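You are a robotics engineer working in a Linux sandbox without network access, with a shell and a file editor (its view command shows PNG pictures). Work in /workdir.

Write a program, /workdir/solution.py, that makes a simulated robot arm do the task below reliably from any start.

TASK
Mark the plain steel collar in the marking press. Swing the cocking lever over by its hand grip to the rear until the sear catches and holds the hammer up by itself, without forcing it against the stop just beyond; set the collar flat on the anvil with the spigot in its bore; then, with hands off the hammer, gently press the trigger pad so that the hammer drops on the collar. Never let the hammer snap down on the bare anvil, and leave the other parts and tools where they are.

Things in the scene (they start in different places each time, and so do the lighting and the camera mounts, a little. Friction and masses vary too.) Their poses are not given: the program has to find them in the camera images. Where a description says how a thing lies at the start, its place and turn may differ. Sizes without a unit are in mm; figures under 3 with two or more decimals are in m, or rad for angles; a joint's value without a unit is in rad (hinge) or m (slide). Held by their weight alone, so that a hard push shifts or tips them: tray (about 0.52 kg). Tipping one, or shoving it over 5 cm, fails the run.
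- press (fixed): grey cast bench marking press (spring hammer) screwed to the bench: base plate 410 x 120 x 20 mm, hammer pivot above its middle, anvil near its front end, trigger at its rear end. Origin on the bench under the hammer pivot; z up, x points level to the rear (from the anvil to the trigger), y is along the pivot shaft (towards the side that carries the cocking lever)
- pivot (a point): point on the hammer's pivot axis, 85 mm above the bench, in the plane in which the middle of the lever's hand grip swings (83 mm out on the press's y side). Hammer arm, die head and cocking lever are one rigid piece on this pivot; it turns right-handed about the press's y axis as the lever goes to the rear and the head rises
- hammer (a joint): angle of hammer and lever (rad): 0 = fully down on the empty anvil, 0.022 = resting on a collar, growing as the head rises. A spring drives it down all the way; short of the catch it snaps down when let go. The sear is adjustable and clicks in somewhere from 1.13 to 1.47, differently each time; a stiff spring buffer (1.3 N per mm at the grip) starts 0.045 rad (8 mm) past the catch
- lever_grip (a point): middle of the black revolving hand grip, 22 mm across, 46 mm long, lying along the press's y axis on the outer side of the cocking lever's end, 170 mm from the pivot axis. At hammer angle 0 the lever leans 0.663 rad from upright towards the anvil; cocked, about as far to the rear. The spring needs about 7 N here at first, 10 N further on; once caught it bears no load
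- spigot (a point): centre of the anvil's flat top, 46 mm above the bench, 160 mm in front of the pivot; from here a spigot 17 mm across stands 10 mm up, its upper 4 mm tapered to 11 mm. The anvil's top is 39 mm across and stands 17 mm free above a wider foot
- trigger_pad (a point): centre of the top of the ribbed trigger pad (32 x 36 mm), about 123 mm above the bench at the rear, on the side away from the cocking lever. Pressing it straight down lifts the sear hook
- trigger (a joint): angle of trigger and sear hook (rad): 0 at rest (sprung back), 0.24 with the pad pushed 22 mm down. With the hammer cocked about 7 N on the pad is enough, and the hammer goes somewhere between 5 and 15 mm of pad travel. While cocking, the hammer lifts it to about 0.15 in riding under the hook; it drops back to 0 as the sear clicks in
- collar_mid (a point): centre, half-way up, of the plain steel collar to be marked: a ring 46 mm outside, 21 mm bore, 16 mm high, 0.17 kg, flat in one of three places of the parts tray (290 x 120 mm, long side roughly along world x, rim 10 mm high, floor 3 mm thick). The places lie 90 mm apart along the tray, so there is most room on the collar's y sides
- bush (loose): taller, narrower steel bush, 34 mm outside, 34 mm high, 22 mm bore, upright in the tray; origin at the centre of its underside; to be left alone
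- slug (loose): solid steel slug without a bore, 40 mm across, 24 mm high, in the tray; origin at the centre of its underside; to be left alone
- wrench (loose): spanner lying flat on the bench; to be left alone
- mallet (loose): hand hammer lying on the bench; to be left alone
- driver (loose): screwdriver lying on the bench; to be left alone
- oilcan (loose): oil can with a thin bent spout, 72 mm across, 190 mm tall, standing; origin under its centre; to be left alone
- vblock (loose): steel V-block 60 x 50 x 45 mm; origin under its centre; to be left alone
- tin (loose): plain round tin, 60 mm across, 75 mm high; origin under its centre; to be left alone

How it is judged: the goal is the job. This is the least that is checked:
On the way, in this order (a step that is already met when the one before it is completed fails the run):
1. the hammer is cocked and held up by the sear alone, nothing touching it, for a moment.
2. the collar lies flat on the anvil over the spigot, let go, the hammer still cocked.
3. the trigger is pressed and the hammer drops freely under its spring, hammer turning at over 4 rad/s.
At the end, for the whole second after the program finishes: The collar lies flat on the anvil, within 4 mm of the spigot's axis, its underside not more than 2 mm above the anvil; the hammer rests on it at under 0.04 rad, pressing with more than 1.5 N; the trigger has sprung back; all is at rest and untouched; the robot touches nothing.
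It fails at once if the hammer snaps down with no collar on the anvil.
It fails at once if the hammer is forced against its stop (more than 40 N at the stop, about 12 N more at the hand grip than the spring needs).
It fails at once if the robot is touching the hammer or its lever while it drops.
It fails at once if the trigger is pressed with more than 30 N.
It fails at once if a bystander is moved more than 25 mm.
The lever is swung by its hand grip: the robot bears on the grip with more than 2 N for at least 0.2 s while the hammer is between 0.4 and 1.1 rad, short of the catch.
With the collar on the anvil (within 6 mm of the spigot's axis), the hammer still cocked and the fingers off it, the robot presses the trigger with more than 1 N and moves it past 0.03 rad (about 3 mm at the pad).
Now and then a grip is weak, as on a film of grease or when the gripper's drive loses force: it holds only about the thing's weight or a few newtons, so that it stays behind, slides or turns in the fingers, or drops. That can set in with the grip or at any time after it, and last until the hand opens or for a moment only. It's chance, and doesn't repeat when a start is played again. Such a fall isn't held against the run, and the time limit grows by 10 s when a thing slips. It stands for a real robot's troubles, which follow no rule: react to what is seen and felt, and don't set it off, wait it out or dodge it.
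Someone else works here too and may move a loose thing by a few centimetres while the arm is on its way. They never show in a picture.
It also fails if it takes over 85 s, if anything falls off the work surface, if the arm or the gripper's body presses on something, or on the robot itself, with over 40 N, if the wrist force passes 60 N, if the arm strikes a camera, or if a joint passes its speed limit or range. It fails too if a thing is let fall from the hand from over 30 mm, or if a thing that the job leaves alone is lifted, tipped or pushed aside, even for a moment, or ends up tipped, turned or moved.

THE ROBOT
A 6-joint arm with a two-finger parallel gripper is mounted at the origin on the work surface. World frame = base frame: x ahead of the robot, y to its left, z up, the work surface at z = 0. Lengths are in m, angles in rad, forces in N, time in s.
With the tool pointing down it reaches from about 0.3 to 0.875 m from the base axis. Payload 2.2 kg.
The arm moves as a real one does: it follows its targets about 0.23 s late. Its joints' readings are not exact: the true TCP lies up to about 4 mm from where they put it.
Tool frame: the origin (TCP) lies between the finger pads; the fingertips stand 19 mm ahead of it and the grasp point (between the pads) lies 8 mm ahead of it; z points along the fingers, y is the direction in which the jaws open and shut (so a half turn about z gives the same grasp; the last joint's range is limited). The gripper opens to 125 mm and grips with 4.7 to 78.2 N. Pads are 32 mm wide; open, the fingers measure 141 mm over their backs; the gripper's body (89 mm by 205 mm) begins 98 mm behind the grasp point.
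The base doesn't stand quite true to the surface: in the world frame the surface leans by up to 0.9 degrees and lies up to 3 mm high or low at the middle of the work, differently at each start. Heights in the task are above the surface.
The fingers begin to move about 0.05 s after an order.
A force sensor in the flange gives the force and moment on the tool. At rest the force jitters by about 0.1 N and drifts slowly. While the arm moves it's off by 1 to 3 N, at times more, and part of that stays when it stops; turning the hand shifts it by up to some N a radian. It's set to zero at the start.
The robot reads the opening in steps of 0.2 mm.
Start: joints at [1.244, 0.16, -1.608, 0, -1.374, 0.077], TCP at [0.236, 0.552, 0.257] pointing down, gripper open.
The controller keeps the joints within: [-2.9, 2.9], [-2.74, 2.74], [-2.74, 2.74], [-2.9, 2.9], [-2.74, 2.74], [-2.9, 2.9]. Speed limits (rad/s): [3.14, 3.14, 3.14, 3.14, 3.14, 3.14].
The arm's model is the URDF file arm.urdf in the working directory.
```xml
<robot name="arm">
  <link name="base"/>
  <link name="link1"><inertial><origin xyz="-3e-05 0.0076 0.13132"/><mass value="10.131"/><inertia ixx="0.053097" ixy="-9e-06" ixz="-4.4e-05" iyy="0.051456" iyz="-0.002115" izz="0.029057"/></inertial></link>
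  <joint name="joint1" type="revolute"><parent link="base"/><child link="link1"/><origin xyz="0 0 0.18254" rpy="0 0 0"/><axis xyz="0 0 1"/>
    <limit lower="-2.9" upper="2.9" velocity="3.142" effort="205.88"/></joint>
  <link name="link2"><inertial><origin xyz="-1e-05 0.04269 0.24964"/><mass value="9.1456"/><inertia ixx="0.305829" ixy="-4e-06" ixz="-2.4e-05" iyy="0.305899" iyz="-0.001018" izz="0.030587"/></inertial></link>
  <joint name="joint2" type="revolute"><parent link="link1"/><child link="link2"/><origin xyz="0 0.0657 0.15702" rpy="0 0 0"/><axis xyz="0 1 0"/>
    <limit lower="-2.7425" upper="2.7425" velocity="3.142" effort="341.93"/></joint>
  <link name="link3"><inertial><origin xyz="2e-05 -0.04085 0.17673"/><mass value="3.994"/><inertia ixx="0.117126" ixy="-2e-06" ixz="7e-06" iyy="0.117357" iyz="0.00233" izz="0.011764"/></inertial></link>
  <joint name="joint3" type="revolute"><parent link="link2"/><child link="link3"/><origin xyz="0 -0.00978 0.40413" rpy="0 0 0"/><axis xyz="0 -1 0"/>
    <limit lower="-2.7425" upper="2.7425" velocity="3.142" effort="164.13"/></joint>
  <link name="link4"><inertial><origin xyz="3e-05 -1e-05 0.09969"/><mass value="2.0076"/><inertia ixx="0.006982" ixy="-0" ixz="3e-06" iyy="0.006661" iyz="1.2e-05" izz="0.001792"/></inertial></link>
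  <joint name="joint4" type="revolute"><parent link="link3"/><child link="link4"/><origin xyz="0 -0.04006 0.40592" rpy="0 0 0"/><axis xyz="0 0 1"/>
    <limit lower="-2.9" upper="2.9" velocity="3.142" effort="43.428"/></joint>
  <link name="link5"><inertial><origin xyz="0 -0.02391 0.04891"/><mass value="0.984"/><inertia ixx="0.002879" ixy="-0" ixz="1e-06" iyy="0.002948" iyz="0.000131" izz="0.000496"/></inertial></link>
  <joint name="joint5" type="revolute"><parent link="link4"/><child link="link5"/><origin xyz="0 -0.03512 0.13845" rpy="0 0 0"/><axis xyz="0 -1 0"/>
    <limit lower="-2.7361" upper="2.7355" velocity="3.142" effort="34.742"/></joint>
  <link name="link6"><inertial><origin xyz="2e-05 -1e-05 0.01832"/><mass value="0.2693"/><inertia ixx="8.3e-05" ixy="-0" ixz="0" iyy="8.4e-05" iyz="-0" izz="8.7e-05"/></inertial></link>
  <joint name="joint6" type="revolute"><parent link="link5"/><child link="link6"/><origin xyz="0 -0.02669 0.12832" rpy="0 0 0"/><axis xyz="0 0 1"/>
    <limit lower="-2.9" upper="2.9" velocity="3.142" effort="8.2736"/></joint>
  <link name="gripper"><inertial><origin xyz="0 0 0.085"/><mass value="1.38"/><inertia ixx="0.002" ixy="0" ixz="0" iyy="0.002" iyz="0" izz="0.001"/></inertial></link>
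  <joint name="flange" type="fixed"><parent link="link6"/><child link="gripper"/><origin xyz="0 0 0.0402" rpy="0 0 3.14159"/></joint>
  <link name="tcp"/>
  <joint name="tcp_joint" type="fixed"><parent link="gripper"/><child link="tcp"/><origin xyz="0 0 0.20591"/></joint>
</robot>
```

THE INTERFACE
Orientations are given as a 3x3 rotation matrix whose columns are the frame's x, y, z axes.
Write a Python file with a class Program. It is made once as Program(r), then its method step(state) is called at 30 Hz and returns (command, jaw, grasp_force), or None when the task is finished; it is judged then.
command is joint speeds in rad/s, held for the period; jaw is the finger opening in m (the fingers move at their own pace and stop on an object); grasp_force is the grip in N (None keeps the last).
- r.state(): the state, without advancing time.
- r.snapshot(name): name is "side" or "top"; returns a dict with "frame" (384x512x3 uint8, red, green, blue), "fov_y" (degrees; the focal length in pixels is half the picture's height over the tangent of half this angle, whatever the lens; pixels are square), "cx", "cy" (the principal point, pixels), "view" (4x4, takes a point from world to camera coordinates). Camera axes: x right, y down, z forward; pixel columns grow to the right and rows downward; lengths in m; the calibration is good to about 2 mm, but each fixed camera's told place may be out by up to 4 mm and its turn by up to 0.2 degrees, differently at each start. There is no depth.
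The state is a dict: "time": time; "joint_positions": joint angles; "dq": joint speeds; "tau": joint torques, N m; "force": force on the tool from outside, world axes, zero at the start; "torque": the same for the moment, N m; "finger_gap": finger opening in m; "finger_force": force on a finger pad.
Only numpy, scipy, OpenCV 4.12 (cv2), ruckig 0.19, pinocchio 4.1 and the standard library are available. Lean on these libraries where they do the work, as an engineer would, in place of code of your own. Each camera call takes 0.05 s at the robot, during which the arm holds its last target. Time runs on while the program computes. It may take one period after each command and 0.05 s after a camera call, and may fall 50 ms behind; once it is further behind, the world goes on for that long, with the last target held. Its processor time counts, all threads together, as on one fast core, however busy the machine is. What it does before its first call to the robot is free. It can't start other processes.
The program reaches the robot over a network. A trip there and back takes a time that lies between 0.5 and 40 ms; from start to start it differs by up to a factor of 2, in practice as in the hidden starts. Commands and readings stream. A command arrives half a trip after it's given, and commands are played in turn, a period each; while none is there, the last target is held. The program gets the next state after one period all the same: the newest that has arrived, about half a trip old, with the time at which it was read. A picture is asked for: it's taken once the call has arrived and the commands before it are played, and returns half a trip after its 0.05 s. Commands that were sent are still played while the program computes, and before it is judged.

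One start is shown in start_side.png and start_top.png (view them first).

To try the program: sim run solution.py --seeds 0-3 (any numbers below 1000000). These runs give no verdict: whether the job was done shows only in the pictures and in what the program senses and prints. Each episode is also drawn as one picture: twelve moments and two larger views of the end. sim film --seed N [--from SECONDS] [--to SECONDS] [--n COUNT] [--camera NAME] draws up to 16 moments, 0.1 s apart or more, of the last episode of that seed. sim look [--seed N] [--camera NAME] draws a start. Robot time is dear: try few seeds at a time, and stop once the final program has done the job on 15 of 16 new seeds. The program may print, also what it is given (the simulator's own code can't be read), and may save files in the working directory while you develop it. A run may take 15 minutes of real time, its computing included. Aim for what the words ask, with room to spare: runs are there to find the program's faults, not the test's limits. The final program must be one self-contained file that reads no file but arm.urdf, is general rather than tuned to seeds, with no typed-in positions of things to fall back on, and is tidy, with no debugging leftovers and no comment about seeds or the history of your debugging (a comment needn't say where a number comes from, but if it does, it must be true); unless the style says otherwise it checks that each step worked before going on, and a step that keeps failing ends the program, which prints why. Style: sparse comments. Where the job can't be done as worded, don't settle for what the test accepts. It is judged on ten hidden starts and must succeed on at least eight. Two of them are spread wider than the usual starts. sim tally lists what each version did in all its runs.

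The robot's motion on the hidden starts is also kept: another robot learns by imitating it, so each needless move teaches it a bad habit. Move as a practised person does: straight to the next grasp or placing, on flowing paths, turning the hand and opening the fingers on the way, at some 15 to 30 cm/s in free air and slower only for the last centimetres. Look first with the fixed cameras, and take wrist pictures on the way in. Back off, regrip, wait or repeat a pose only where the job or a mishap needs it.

View /workdir/start_side.png

View /workdir/start_top.png

```bash
cd /workdir; ls -la; cat arm.urdf | head -50; sim --help; sim run --help; sim look --help; sim film --help; nproc; python3 -V
```

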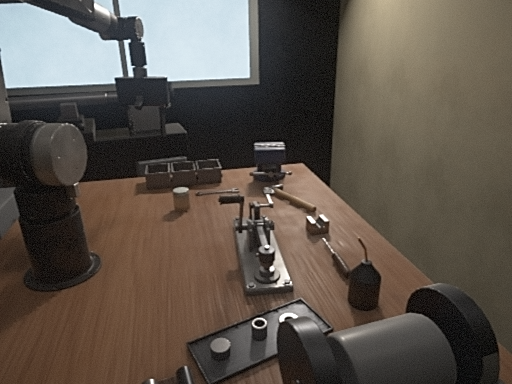

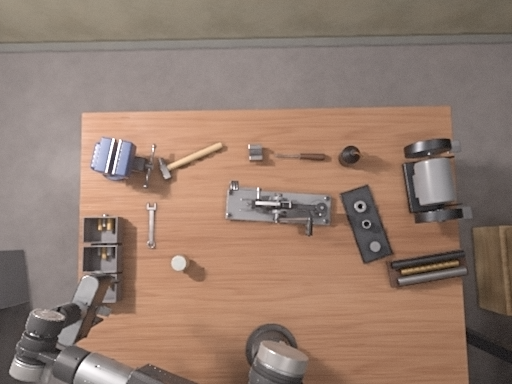

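```text
total 560
drwxr-xr-x  3 agent agent   4096 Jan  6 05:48 .
drwxr-xr-x 23 root  root    4096 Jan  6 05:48 ..
-rw-r--r--  1 agent agent   3061 Jan  1  1970 arm.urdf
drwxr-xr-x  2 agent agent   4096 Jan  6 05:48 pics
-rw-r--r--  1 agent agent 296993 Jan  1  1970 start_side.png
-rw-r--r--  1 agent agent 257669 Jan  1  1970 start_top.png
<robot name="arm">
  <link name="base"/>
  <link name="link1"><inertial><origin xyz="-3e-05 0.0076 0.13132"/><mass value="10.131"/><inertia ixx="0.053097" ixy="-9e-06" ixz="-4.4e-05" iyy="0.051456" iyz="-0.002115" izz="0.029057"/></inertial></link>
  <joint name="joint1" type="revolute"><parent link="base"/><child link="link1"/><origin xyz="0 0 0.18254" rpy="0 0 0"/><axis xyz="0 0 1"/>
    <limit lower="-2.9" upper="2.9" velocity="3.142" effort="205.88"/></joint>
  <link name="link2"><inertial><origin xyz="-1e-05 0.04269 0.24964"/><mass value="9.1456"/><inertia ixx="0.305829" ixy="-4e-06" ixz="-2.4e-05" iyy="0.305899" iyz="-0.001018" izz="0.030587"/></inertial></link>
  <joint name="joint2" type="revolute"><parent link="link1"/><child link="link2"/><origin xyz="0 0.0657 0.15702" rpy="0 0 0"/><axis xyz="0 1 0"/>
    <limit lower="-2.7425" upper="2.7425" velocity="3.142" effort="341.93"/></joint>
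  <link name="link3"><inertial><origin xyz="2e-05 -0.04085 0.17673"/><mass value="3.994"/><inertia ixx="0.117126" ixy="-2e-06" ixz="7e-06" iyy="0.117357" iyz="0.00233" izz="0.011764"/></inertial></link>
  <joint name="joint3" type="revolute"><parent link="link2"/><child link="link3"/><origin xyz="0 -0.00978 0.40413" rpy="0 0 0"/><axis xyz="0 -1 0"/>
    <limit lower="-2.7425" upper="2.7425" velocity="3.142" effort="164.13"/></joint>
  <link name="link4"><inertial><origin xyz="3e-05 -1e-05 0.09969"/><mass value="2.0076"/><inertia ixx="0.006982" ixy="-0" ixz="3e-06" iyy="0.006661" iyz="1.2e-05" izz="0.001792"/></inertial></link>
  <joint name="joint4" type="revolute"><parent link="link3"/><child link="link4"/><origin xyz="0 -0.04006 0.40592" rpy="0 0 0"/><axis xyz="0 0 1"/>
    <limit lower="-2.9" upper="2.9" velocity="3.142" effort="43.428"/></joint>
  <link name="link5"><inertial><origin xyz="0 -0.02391 0.04891"/><mass value="0.984"/><inertia ixx="0.002879" ixy="-0" ixz="1e-06" iyy="0.002948" iyz="0.000131" izz="0.000496"/></inertial></link>
  <joint name="joint5" type="revolute"><parent link="link4"/><child link="link5"/><origin xyz="0 -0.03512 0.13845" rpy="0 0 0"/><axis xyz="0 -1 0"/>
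    <limit lower="-2.7361" upper="2.7355" velocity="3.142" effort="34.742"/></joint>
  <link name="link6"><inertial><origin xyz="2e-05 -1e-05 0.01832"/><mass value="0.2693"/><inertia ixx="8.3e-05" ixy="-0" ixz="0" iyy="8.4e-05" iyz="-0" izz="8.7e-05"/></inertial></link>
  <joint name="joint6" type="revolute"><parent link="link5"/><child link="link6"/><origin xyz="0 -0.02669 0.12832" rpy="0 0 0"/><axis xyz="0 0 1"/>
    <limit lower="-2.9" upper="2.9" velocity="3.142" effort="8.2736"/></joint>
  <link name="gripper"><inertial><origin xyz="0 0 0.085"/><mass value="1.38"/><inertia ixx="0.002" ixy="0" ixz="0" iyy="0.002" iyz="0" izz="0.001"/></inertial></link>
  <joint name="flange" type="fixed"><parent link="link6"/><child link="gripper"/><origin xyz="0 0 0.0402" rpy="0 0 3.14159"/></joint>
  <link name="tcp"/>
  <joint name="tcp_joint" type="fixed"><parent link="gripper"/><child link="tcp"/><origin xyz="0 0 0.20591"/></joint>
</robot>usage: sim [-h] {run,look,film,tally} ...

positional arguments:
  {run,look,film,tally}

options:
  -h, --help            show this help message and exit
usage: sim run [-h] [--seeds SEEDS] [--film] program

positional arguments:
  program

options:
  -h, --help     show this help message and exit
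  --seeds SEEDS
  --film
usage: sim look [-h] [--seed SEED] [--camera CAMERA]

options:
  -h, --help       show this help message and exit
  --seed SEED
  --camera CAMERA
usage: sim film [-h] [--seed SEED] [--from START] [--to STOP] [--n N]
                [--camera CAMERA]

options:
  -h, --help       show this help message and exit
  --seed SEED
  --from START
  --to STOP
  --n N
  --camera CAMERA
4
Python 3.13.15
```

```bash
cd /workdir; mkdir -p data dev; cat > dev/snap.py <<'E'
import numpy as np, pickle, time, os
class Program:
    def __init__(s, r):
        s.r=r
        d={'state':r.state()}
        for n in ('top','side'):
            d[n]=r.snapshot(n)
        d['top2']=r.snapshot('top')
        h=int(abs(d['top']['view'][0][3])*1e7)%100000
        pickle.dump(d,open(f'data/s_{time.time():.3f}_{h}.pkl','wb'))
        print(h,d['state'])
        for n in ('top','side'): print({k:v for k,v in d[n].items() if k!='frame'})
    def step(s,st): return None
E
sim run dev/snap.py --seeds 0-3; ls data pics
```

```text
seed 0: ran (1.47 s)
  peaks (forces smoothed over 0.04 s; joint_speed as a share of its limit): {'wrist_N': 0.81, 'joint_speed': 0.0}
  printed:
    65211 {'time': 0.0, 'joint_positions': array([ 1.24378715,  0.16630911, -1.61773158,  0.00241535, -1.37340952,
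            0.07669393]), 'dq': array([ 0.0001061 ,  0.0062182 , -0.01221895,  0.0010328 , -0.00364145,
            0.00020427]), 'tau': array([-4.53046668e-02, -3.99277850e+01,  2.99086028e+01, -1.84499553e+00,
           -1.27930317e-01,  5.40315485e-04]), 'force': array([0., 0., 0.]), 'torque': array([-3.34623054e-05, -4.70825328e-04,  2.84807137e-04]), 'finger_force': 0.0, 'finger_gap': 0.125083}
    {'fov_y': 50.60003565367572, 'cx': 256.06867758365576, 'cy': 202.10690226852495, 'view': array([[-0.00592173, -0.999958  , -0.00699537,  0.02652116],
           [-0.99445117,  0.00662359, -0.10499047,  0.58398917],
           [ 0.10503239,  0.00633483, -0.99444862,  1.55251656],
           [ 0.        ,  0.        ,  0.        ,  1.        ]])}
    {'fov_y': 52.945421262976424, 'cx': 252.9158956336038, 'cy': 191.72136753831367, 'view': array([[ 0.97215386, -0.23421243,  0.00783622, -0.55593873],
           [-0.07940662, -0.36068816, -0.92930008,  0.19155808],
           [ 0.22048006,  0.90280042, -0.3692424 ,  1.04953073],
           [ 0.        ,  0.        ,  0.        ,  1.        ]])}
seed 1: ran (1.47 s)
  peaks (forces smoothed over 0.04 s; joint_speed as a share of its limit): {'wrist_N': 0.84, 'joint_speed': 0.0}
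  printed:
    84163 {'time': 0.0, 'joint_positions': array([ 1.24391892,  0.16622055, -1.61778175,  0.00251771, -1.37343954,
            0.07670039]), 'dq': array([-0.00093469,  0.00702375, -0.01183701,  0.00182935, -0.00057832,
            0.00173537]), 'tau': array([-5.10090677e-01, -3.93648619e+01,  3.00466449e+01, -1.91573533e+00,
           -9.99156162e-02,  2.32662894e-03]), 'force': array([0., 0., 0.]), 'torque': array([0.00545713, 0.00363788, 0.00205631]), 'finger_force': 0.0, 'finger_gap': 0.125083}
    {'fov_y': 50.60003565367572, 'cx': 256.06867758365576, 'cy': 202.10690226852495, 'view': array([[-2.01734259e-02, -9.99795293e-01, -1.55048816e-03,
             4.84163361e-02],
           [-9.94795910e-01,  2.02274134e-02, -9.98596504e-02,
             5.82138551e-01],
           [ 9.98705708e-02, -4.72091977e-04, -9.95000325e-01,
             1.57689625e+00],
           [ 0.00000000e+00,  0.00000000e+00,  0.00000000e+00,
             1.00000000e+00]])}
    {'fov_y': 52.945421262976424, 'cx': 252.9158956336038, 'cy': 191.72136753831367, 'view': array([[ 0.96859259, -0.2458945 , -0.03693639, -0.54180609],
           [-0.12965447, -0.37269347, -0.91885216,  0.21990468],
           [ 0.21217474,  0.89478236, -0.39286946,  1.04779019],
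           [ 0.        ,  0.        ,  0.        ,  1.        ]])}
seed 2: ran (1.47 s)
  peaks (forces smoothed over 0.04 s; joint_speed as a share of its limit): {'wrist_N': 0.8, 'joint_speed': 0.0}
  printed:
    30283 {'time': 0.0, 'joint_positions': array([ 1.24376084,  0.16633246, -1.61772194,  0.00238976, -1.37339693,
            0.07670118]), 'dq': array([-0.00150105,  0.00577945, -0.0089045 ,  0.00250666, -0.00249284,
           -0.00159178]), 'tau': array([ 6.65841910e-02, -4.00680769e+01,  2.98758182e+01, -1.82780199e+00,
           -1.36497617e-01, -3.77602475e-03]), 'force': array([0., 0., 0.]), 'torque': array([-8.37731873e-05,  7.92802240e-04,  5.97846978e-04]), 'finger_force': 0.0, 'finger_gap': 0.125083}
    {'fov_y': 50.60003565367572, 'cx': 256.06867758365576, 'cy': 202.10690226852495, 'view': array([[ 0.01484721, -0.99982918,  0.01100768,  0.0130284 ],
           [-0.99365347, -0.01598134, -0.11134353,  0.58700065],
           [ 0.11150043, -0.00928468, -0.99372101,  1.57229487],
           [ 0.        ,  0.        ,  0.        ,  1.        ]])}
    {'fov_y': 52.945421262976424, 'cx': 252.9158956336038, 'cy': 191.72136753831367, 'view': array([[ 0.9686815 , -0.24804316,  0.01143418, -0.56094509],
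           [-0.0891214 , -0.39028764, -0.91636943,  0.19018758],
           [ 0.23176179,  0.88665108, -0.40017037,  1.04662316],
           [ 0.        ,  0.        ,  0.        ,  1.        ]])}
seed 3: ran (1.47 s)
  peaks (forces smoothed over 0.04 s; joint_speed as a share of its limit): {'wrist_N': 0.12, 'joint_speed': 0.0}
  printed:
    72629 {'time': 0.0, 'joint_positions': array([ 1.24358053,  0.1601303 , -1.61809197,  0.00230224, -1.37340995,
            0.07669803]), 'dq': array([-0.00100567,  0.00154216, -0.00108181,  0.00073651,  0.00075594,
           -0.00063581]), 'tau': array([ 5.76296852e-01, -4.43378134e+01,  3.01443541e+01, -1.74413941e+00,
           -1.51178349e-01, -4.40581150e-04]), 'force': array([0., 0., 0.]), 'torque': array([-0.0042961 ,  0.00067289,  0.00327502]), 'finger_force': 0.0, 'finger_gap': 0.125083}
    {'fov_y': 50.60003565367572, 'cx': 256.06867758365576, 'cy': 202.10690226852495, 'view': array([[ 0.02339957, -0.99967364, -0.01025086,  0.03726294],
           [-0.99469178, -0.02225278, -0.10046428,  0.56291011],
           [ 0.10020338,  0.01254727, -0.99488786,  1.5763597 ],
           [ 0.        ,  0.        ,  0.        ,  1.        ]])}
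    {'fov_y': 52.945421262976424, 'cx': 252.9158956336038, 'cy': 191.72136753831367, 'view': array([[ 0.9694862 , -0.24404261,  0.02323156, -0.5395677 ],
           [-0.06923433, -0.36347937, -0.92902603,  0.18744877],
           [ 0.23516613,  0.89906949, -0.36928436,  1.02418914],
           [ 0.        ,  0.        ,  0.        ,  1.        ]])}
4 run
data:
s_1799214505.868_65211.pkl
s_1799214505.903_30283.pkl
s_1799214505.938_84163.pkl
s_1799214506.257_72629.pkl

pics:
```

```bash
cd /workdir; cd data; mv *65211.pkl s0.pkl; mv *84163.pkl s1.pkl; mv *30283.pkl s2.pkl; mv *72629.pkl s3.pkl; cd ..
cat > dev/v.py <<'E'
import pickle,cv2,numpy as np
T=[];S=[]
for i in range(4):
    d=pickle.load(open(f'data/s{i}.pkl','rb'))
    T.append(cv2.resize(d['top']['frame'][140:280,190:430],None,fx=4,fy=4,interpolation=cv2.INTER_CUBIC))
    S.append(cv2.resize(d['side']['frame'][164:384,150:390],None,fx=4,fy=4,interpolation=cv2.INTER_CUBIC))
    print(np.std(d['top']['frame'].astype(float)-d['top2']['frame']))
for n,L in(('t',T),('s',S)):
    cv2.imwrite(f'dev/{n}.png',np.vstack([np.hstack(L[:2]),np.hstack(L[2:])])[...,::-1])
E
python3 dev/v.py; sim look --seed 5; sim look --seed 5 --camera foo; ls pics; sim tally
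```

View /workdir/dev/t.png

View /workdir/dev/s.png

```text
2.826779749918558
2.8393550933483396
3.1374981904642048
2.69186667509678
picture: /workdir/pics/look_1.png
look_1.png
version 1, dev/snap.py: 4 runs, on seeds 0-3; peak wrist force 1 N, highest fall 0 mm, largest shift of a thing to be left alone 0 mm
The program as it stands hasn't run.
refused: cameras: side, top
```

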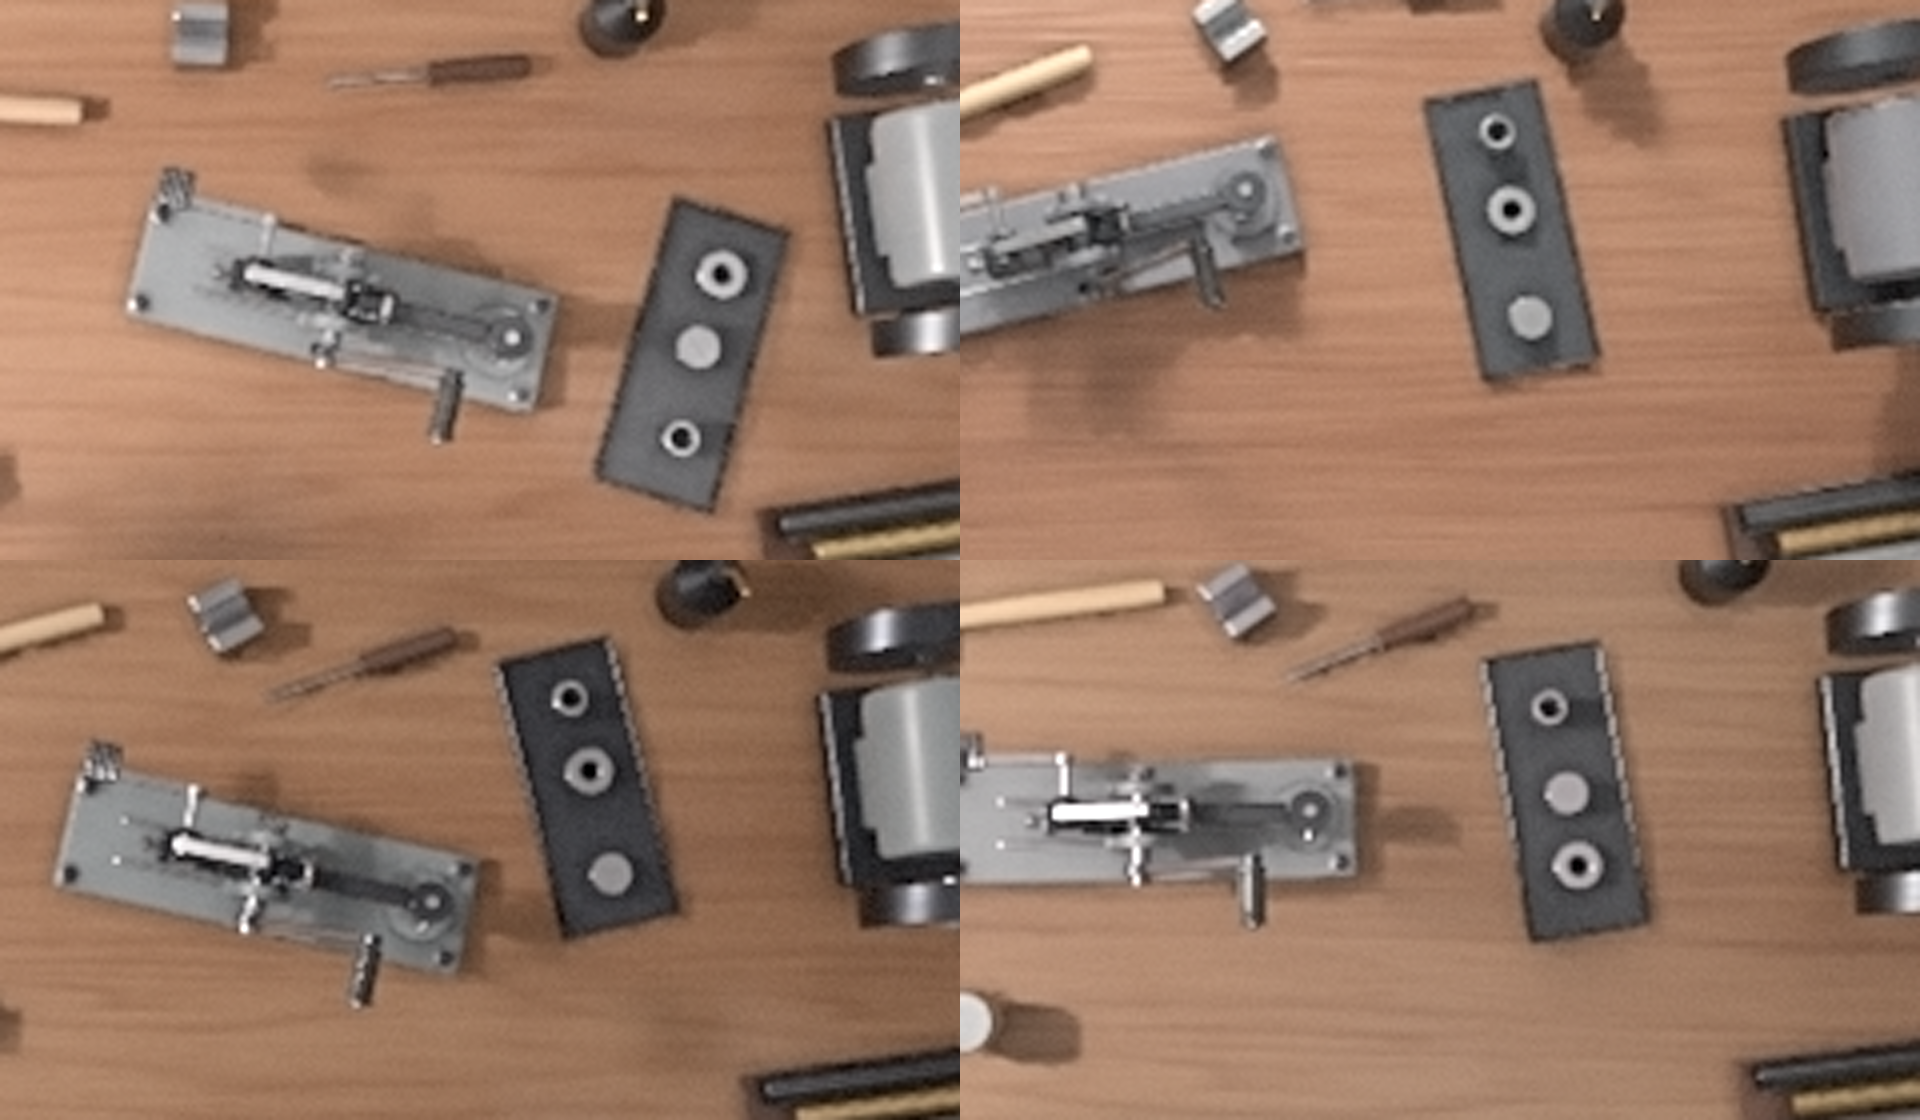

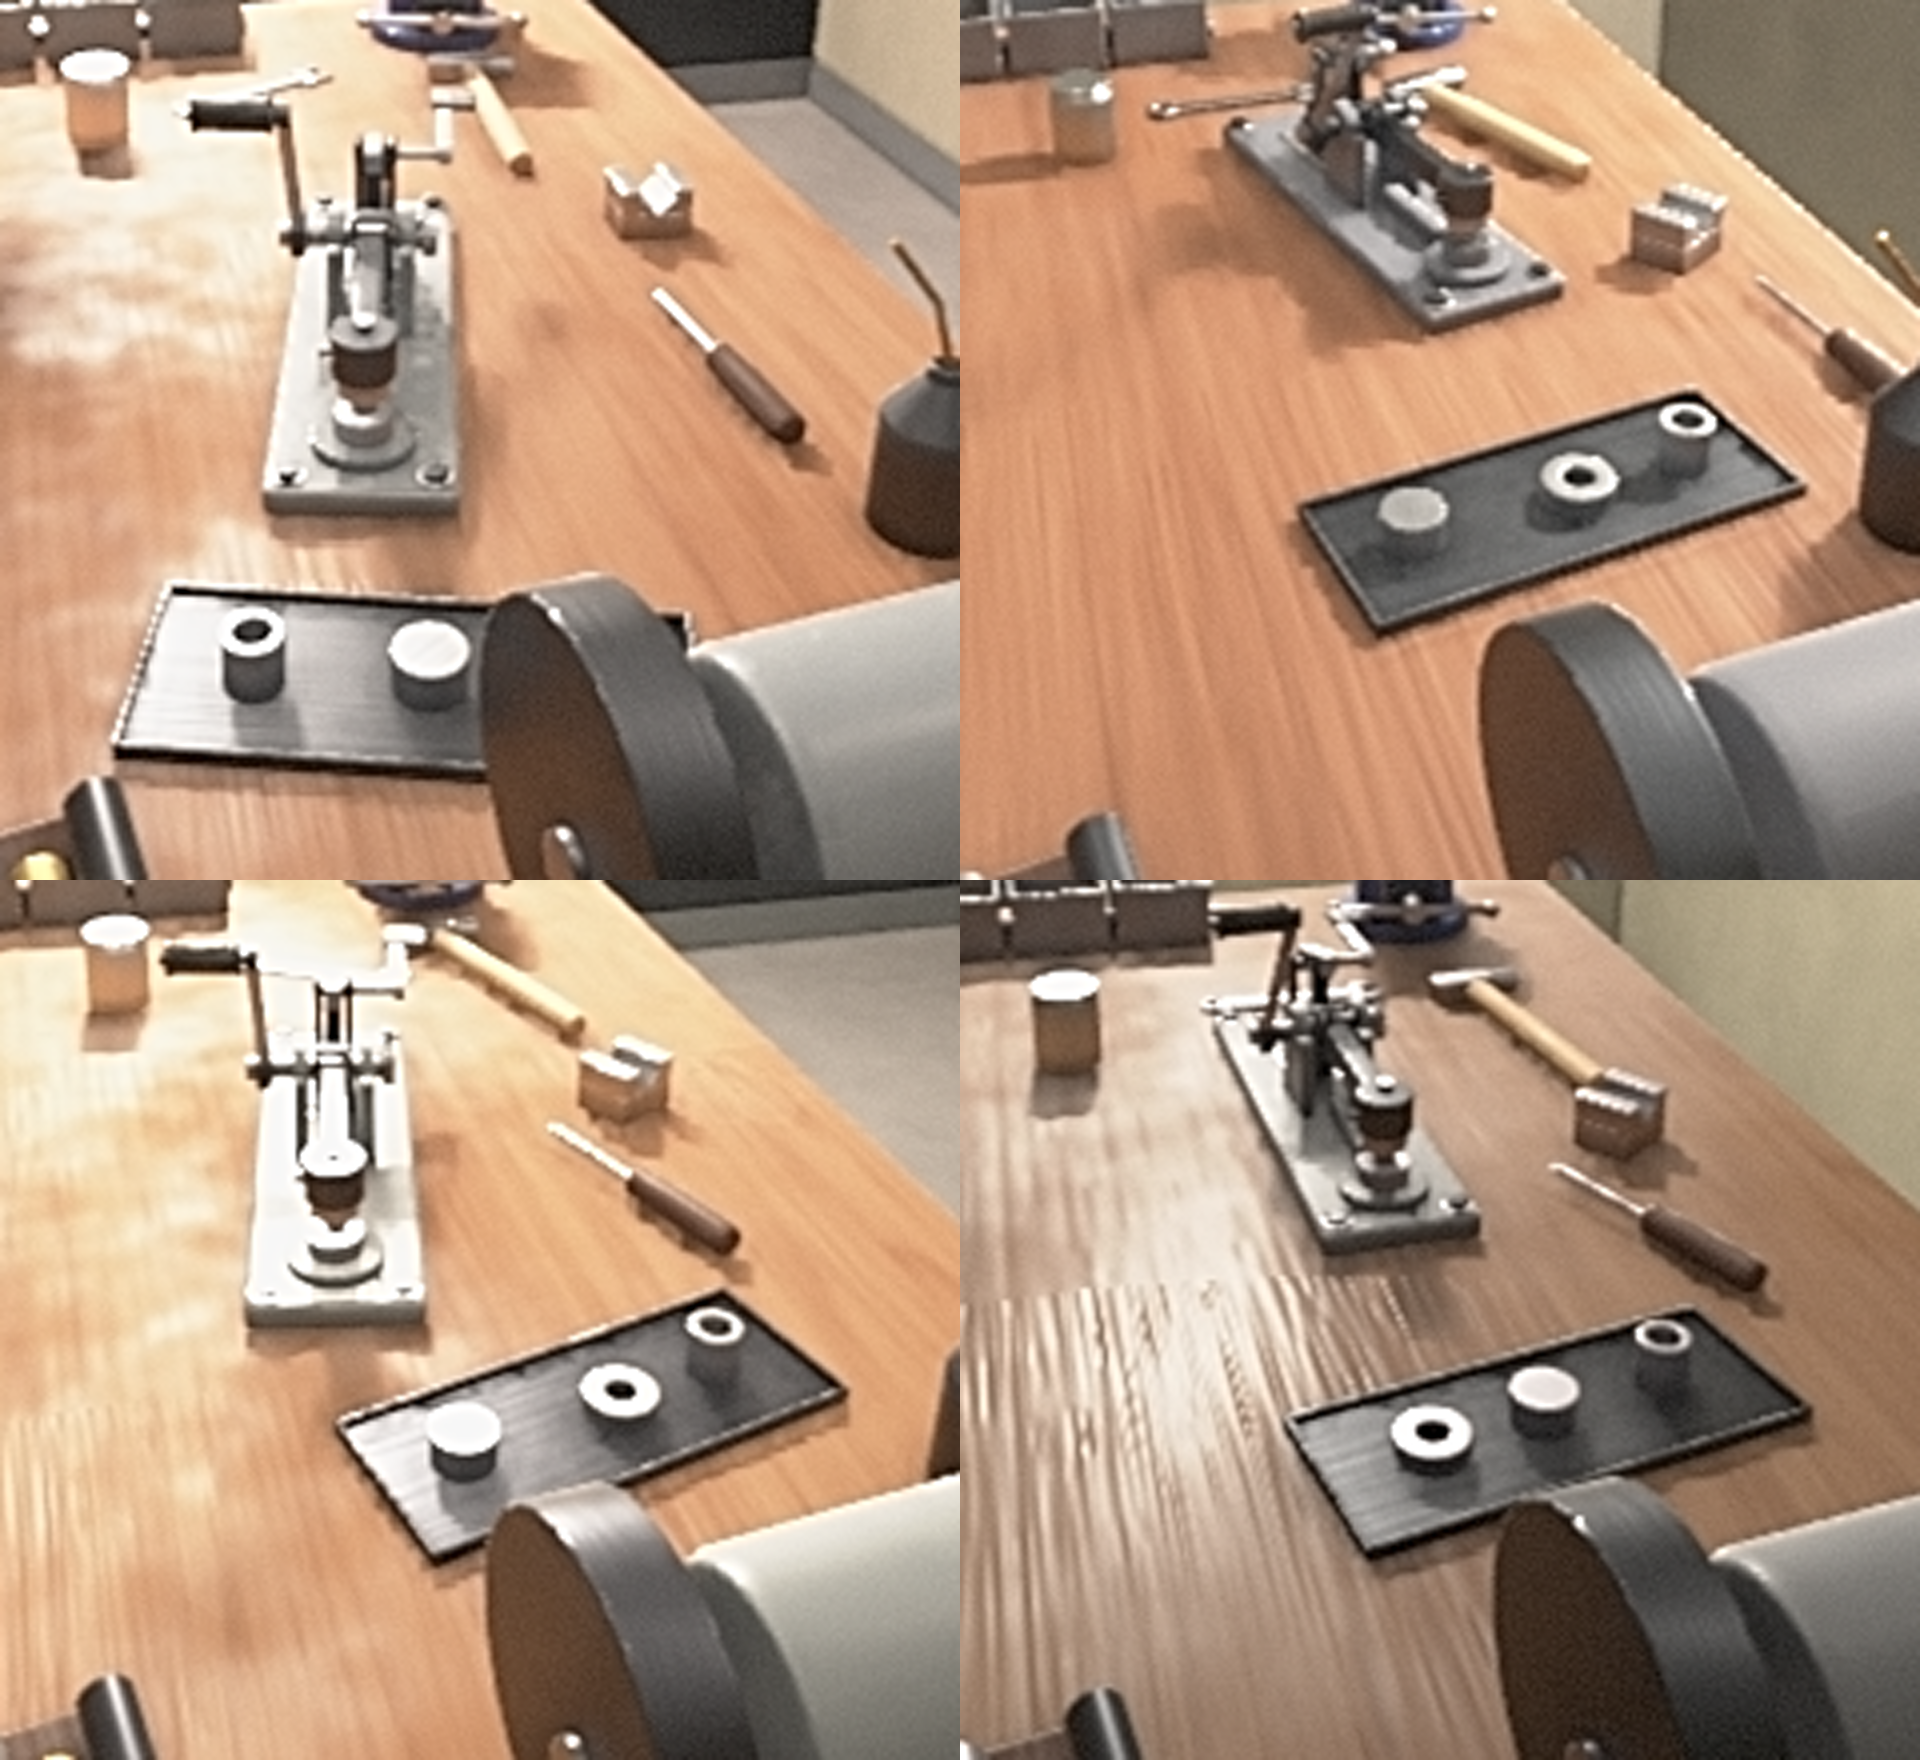

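```bash
cd /workdir; for s in $(seq 10 25); do sim look --seed $s --camera top >/dev/null; done; ls pics; python3 -c "
import cv2,numpy as np
L=[cv2.imread(f'pics/look_{i}.png') for i in range(2,18)]
print(L[0].shape)
cv2.imwrite('dev/t.png',np.vstack([np.hstack(L[i:i+4]) for i in range(0,16,4)]))"
```

View /workdir/dev/t.png

```text
look_1.png
look_10.png
look_11.png
look_12.png
look_13.png
look_14.png
look_15.png
look_16.png
look_17.png
look_18.png
look_3.png
look_4.png
look_5.png
look_6.png
look_7.png
look_8.png
look_9.png
[ WARN:0@0.012] global loadsave.cpp:275 findDecoder imread_('pics/look_2.png'): can't open/read file: check file path/integrity
Traceback (most recent call last):
  File "<string>", line 4, in <module>
    print(L[0].shape)
          ^^^^^^^^^^
AttributeError: 'NoneType' object has no attribute 'shape'
```

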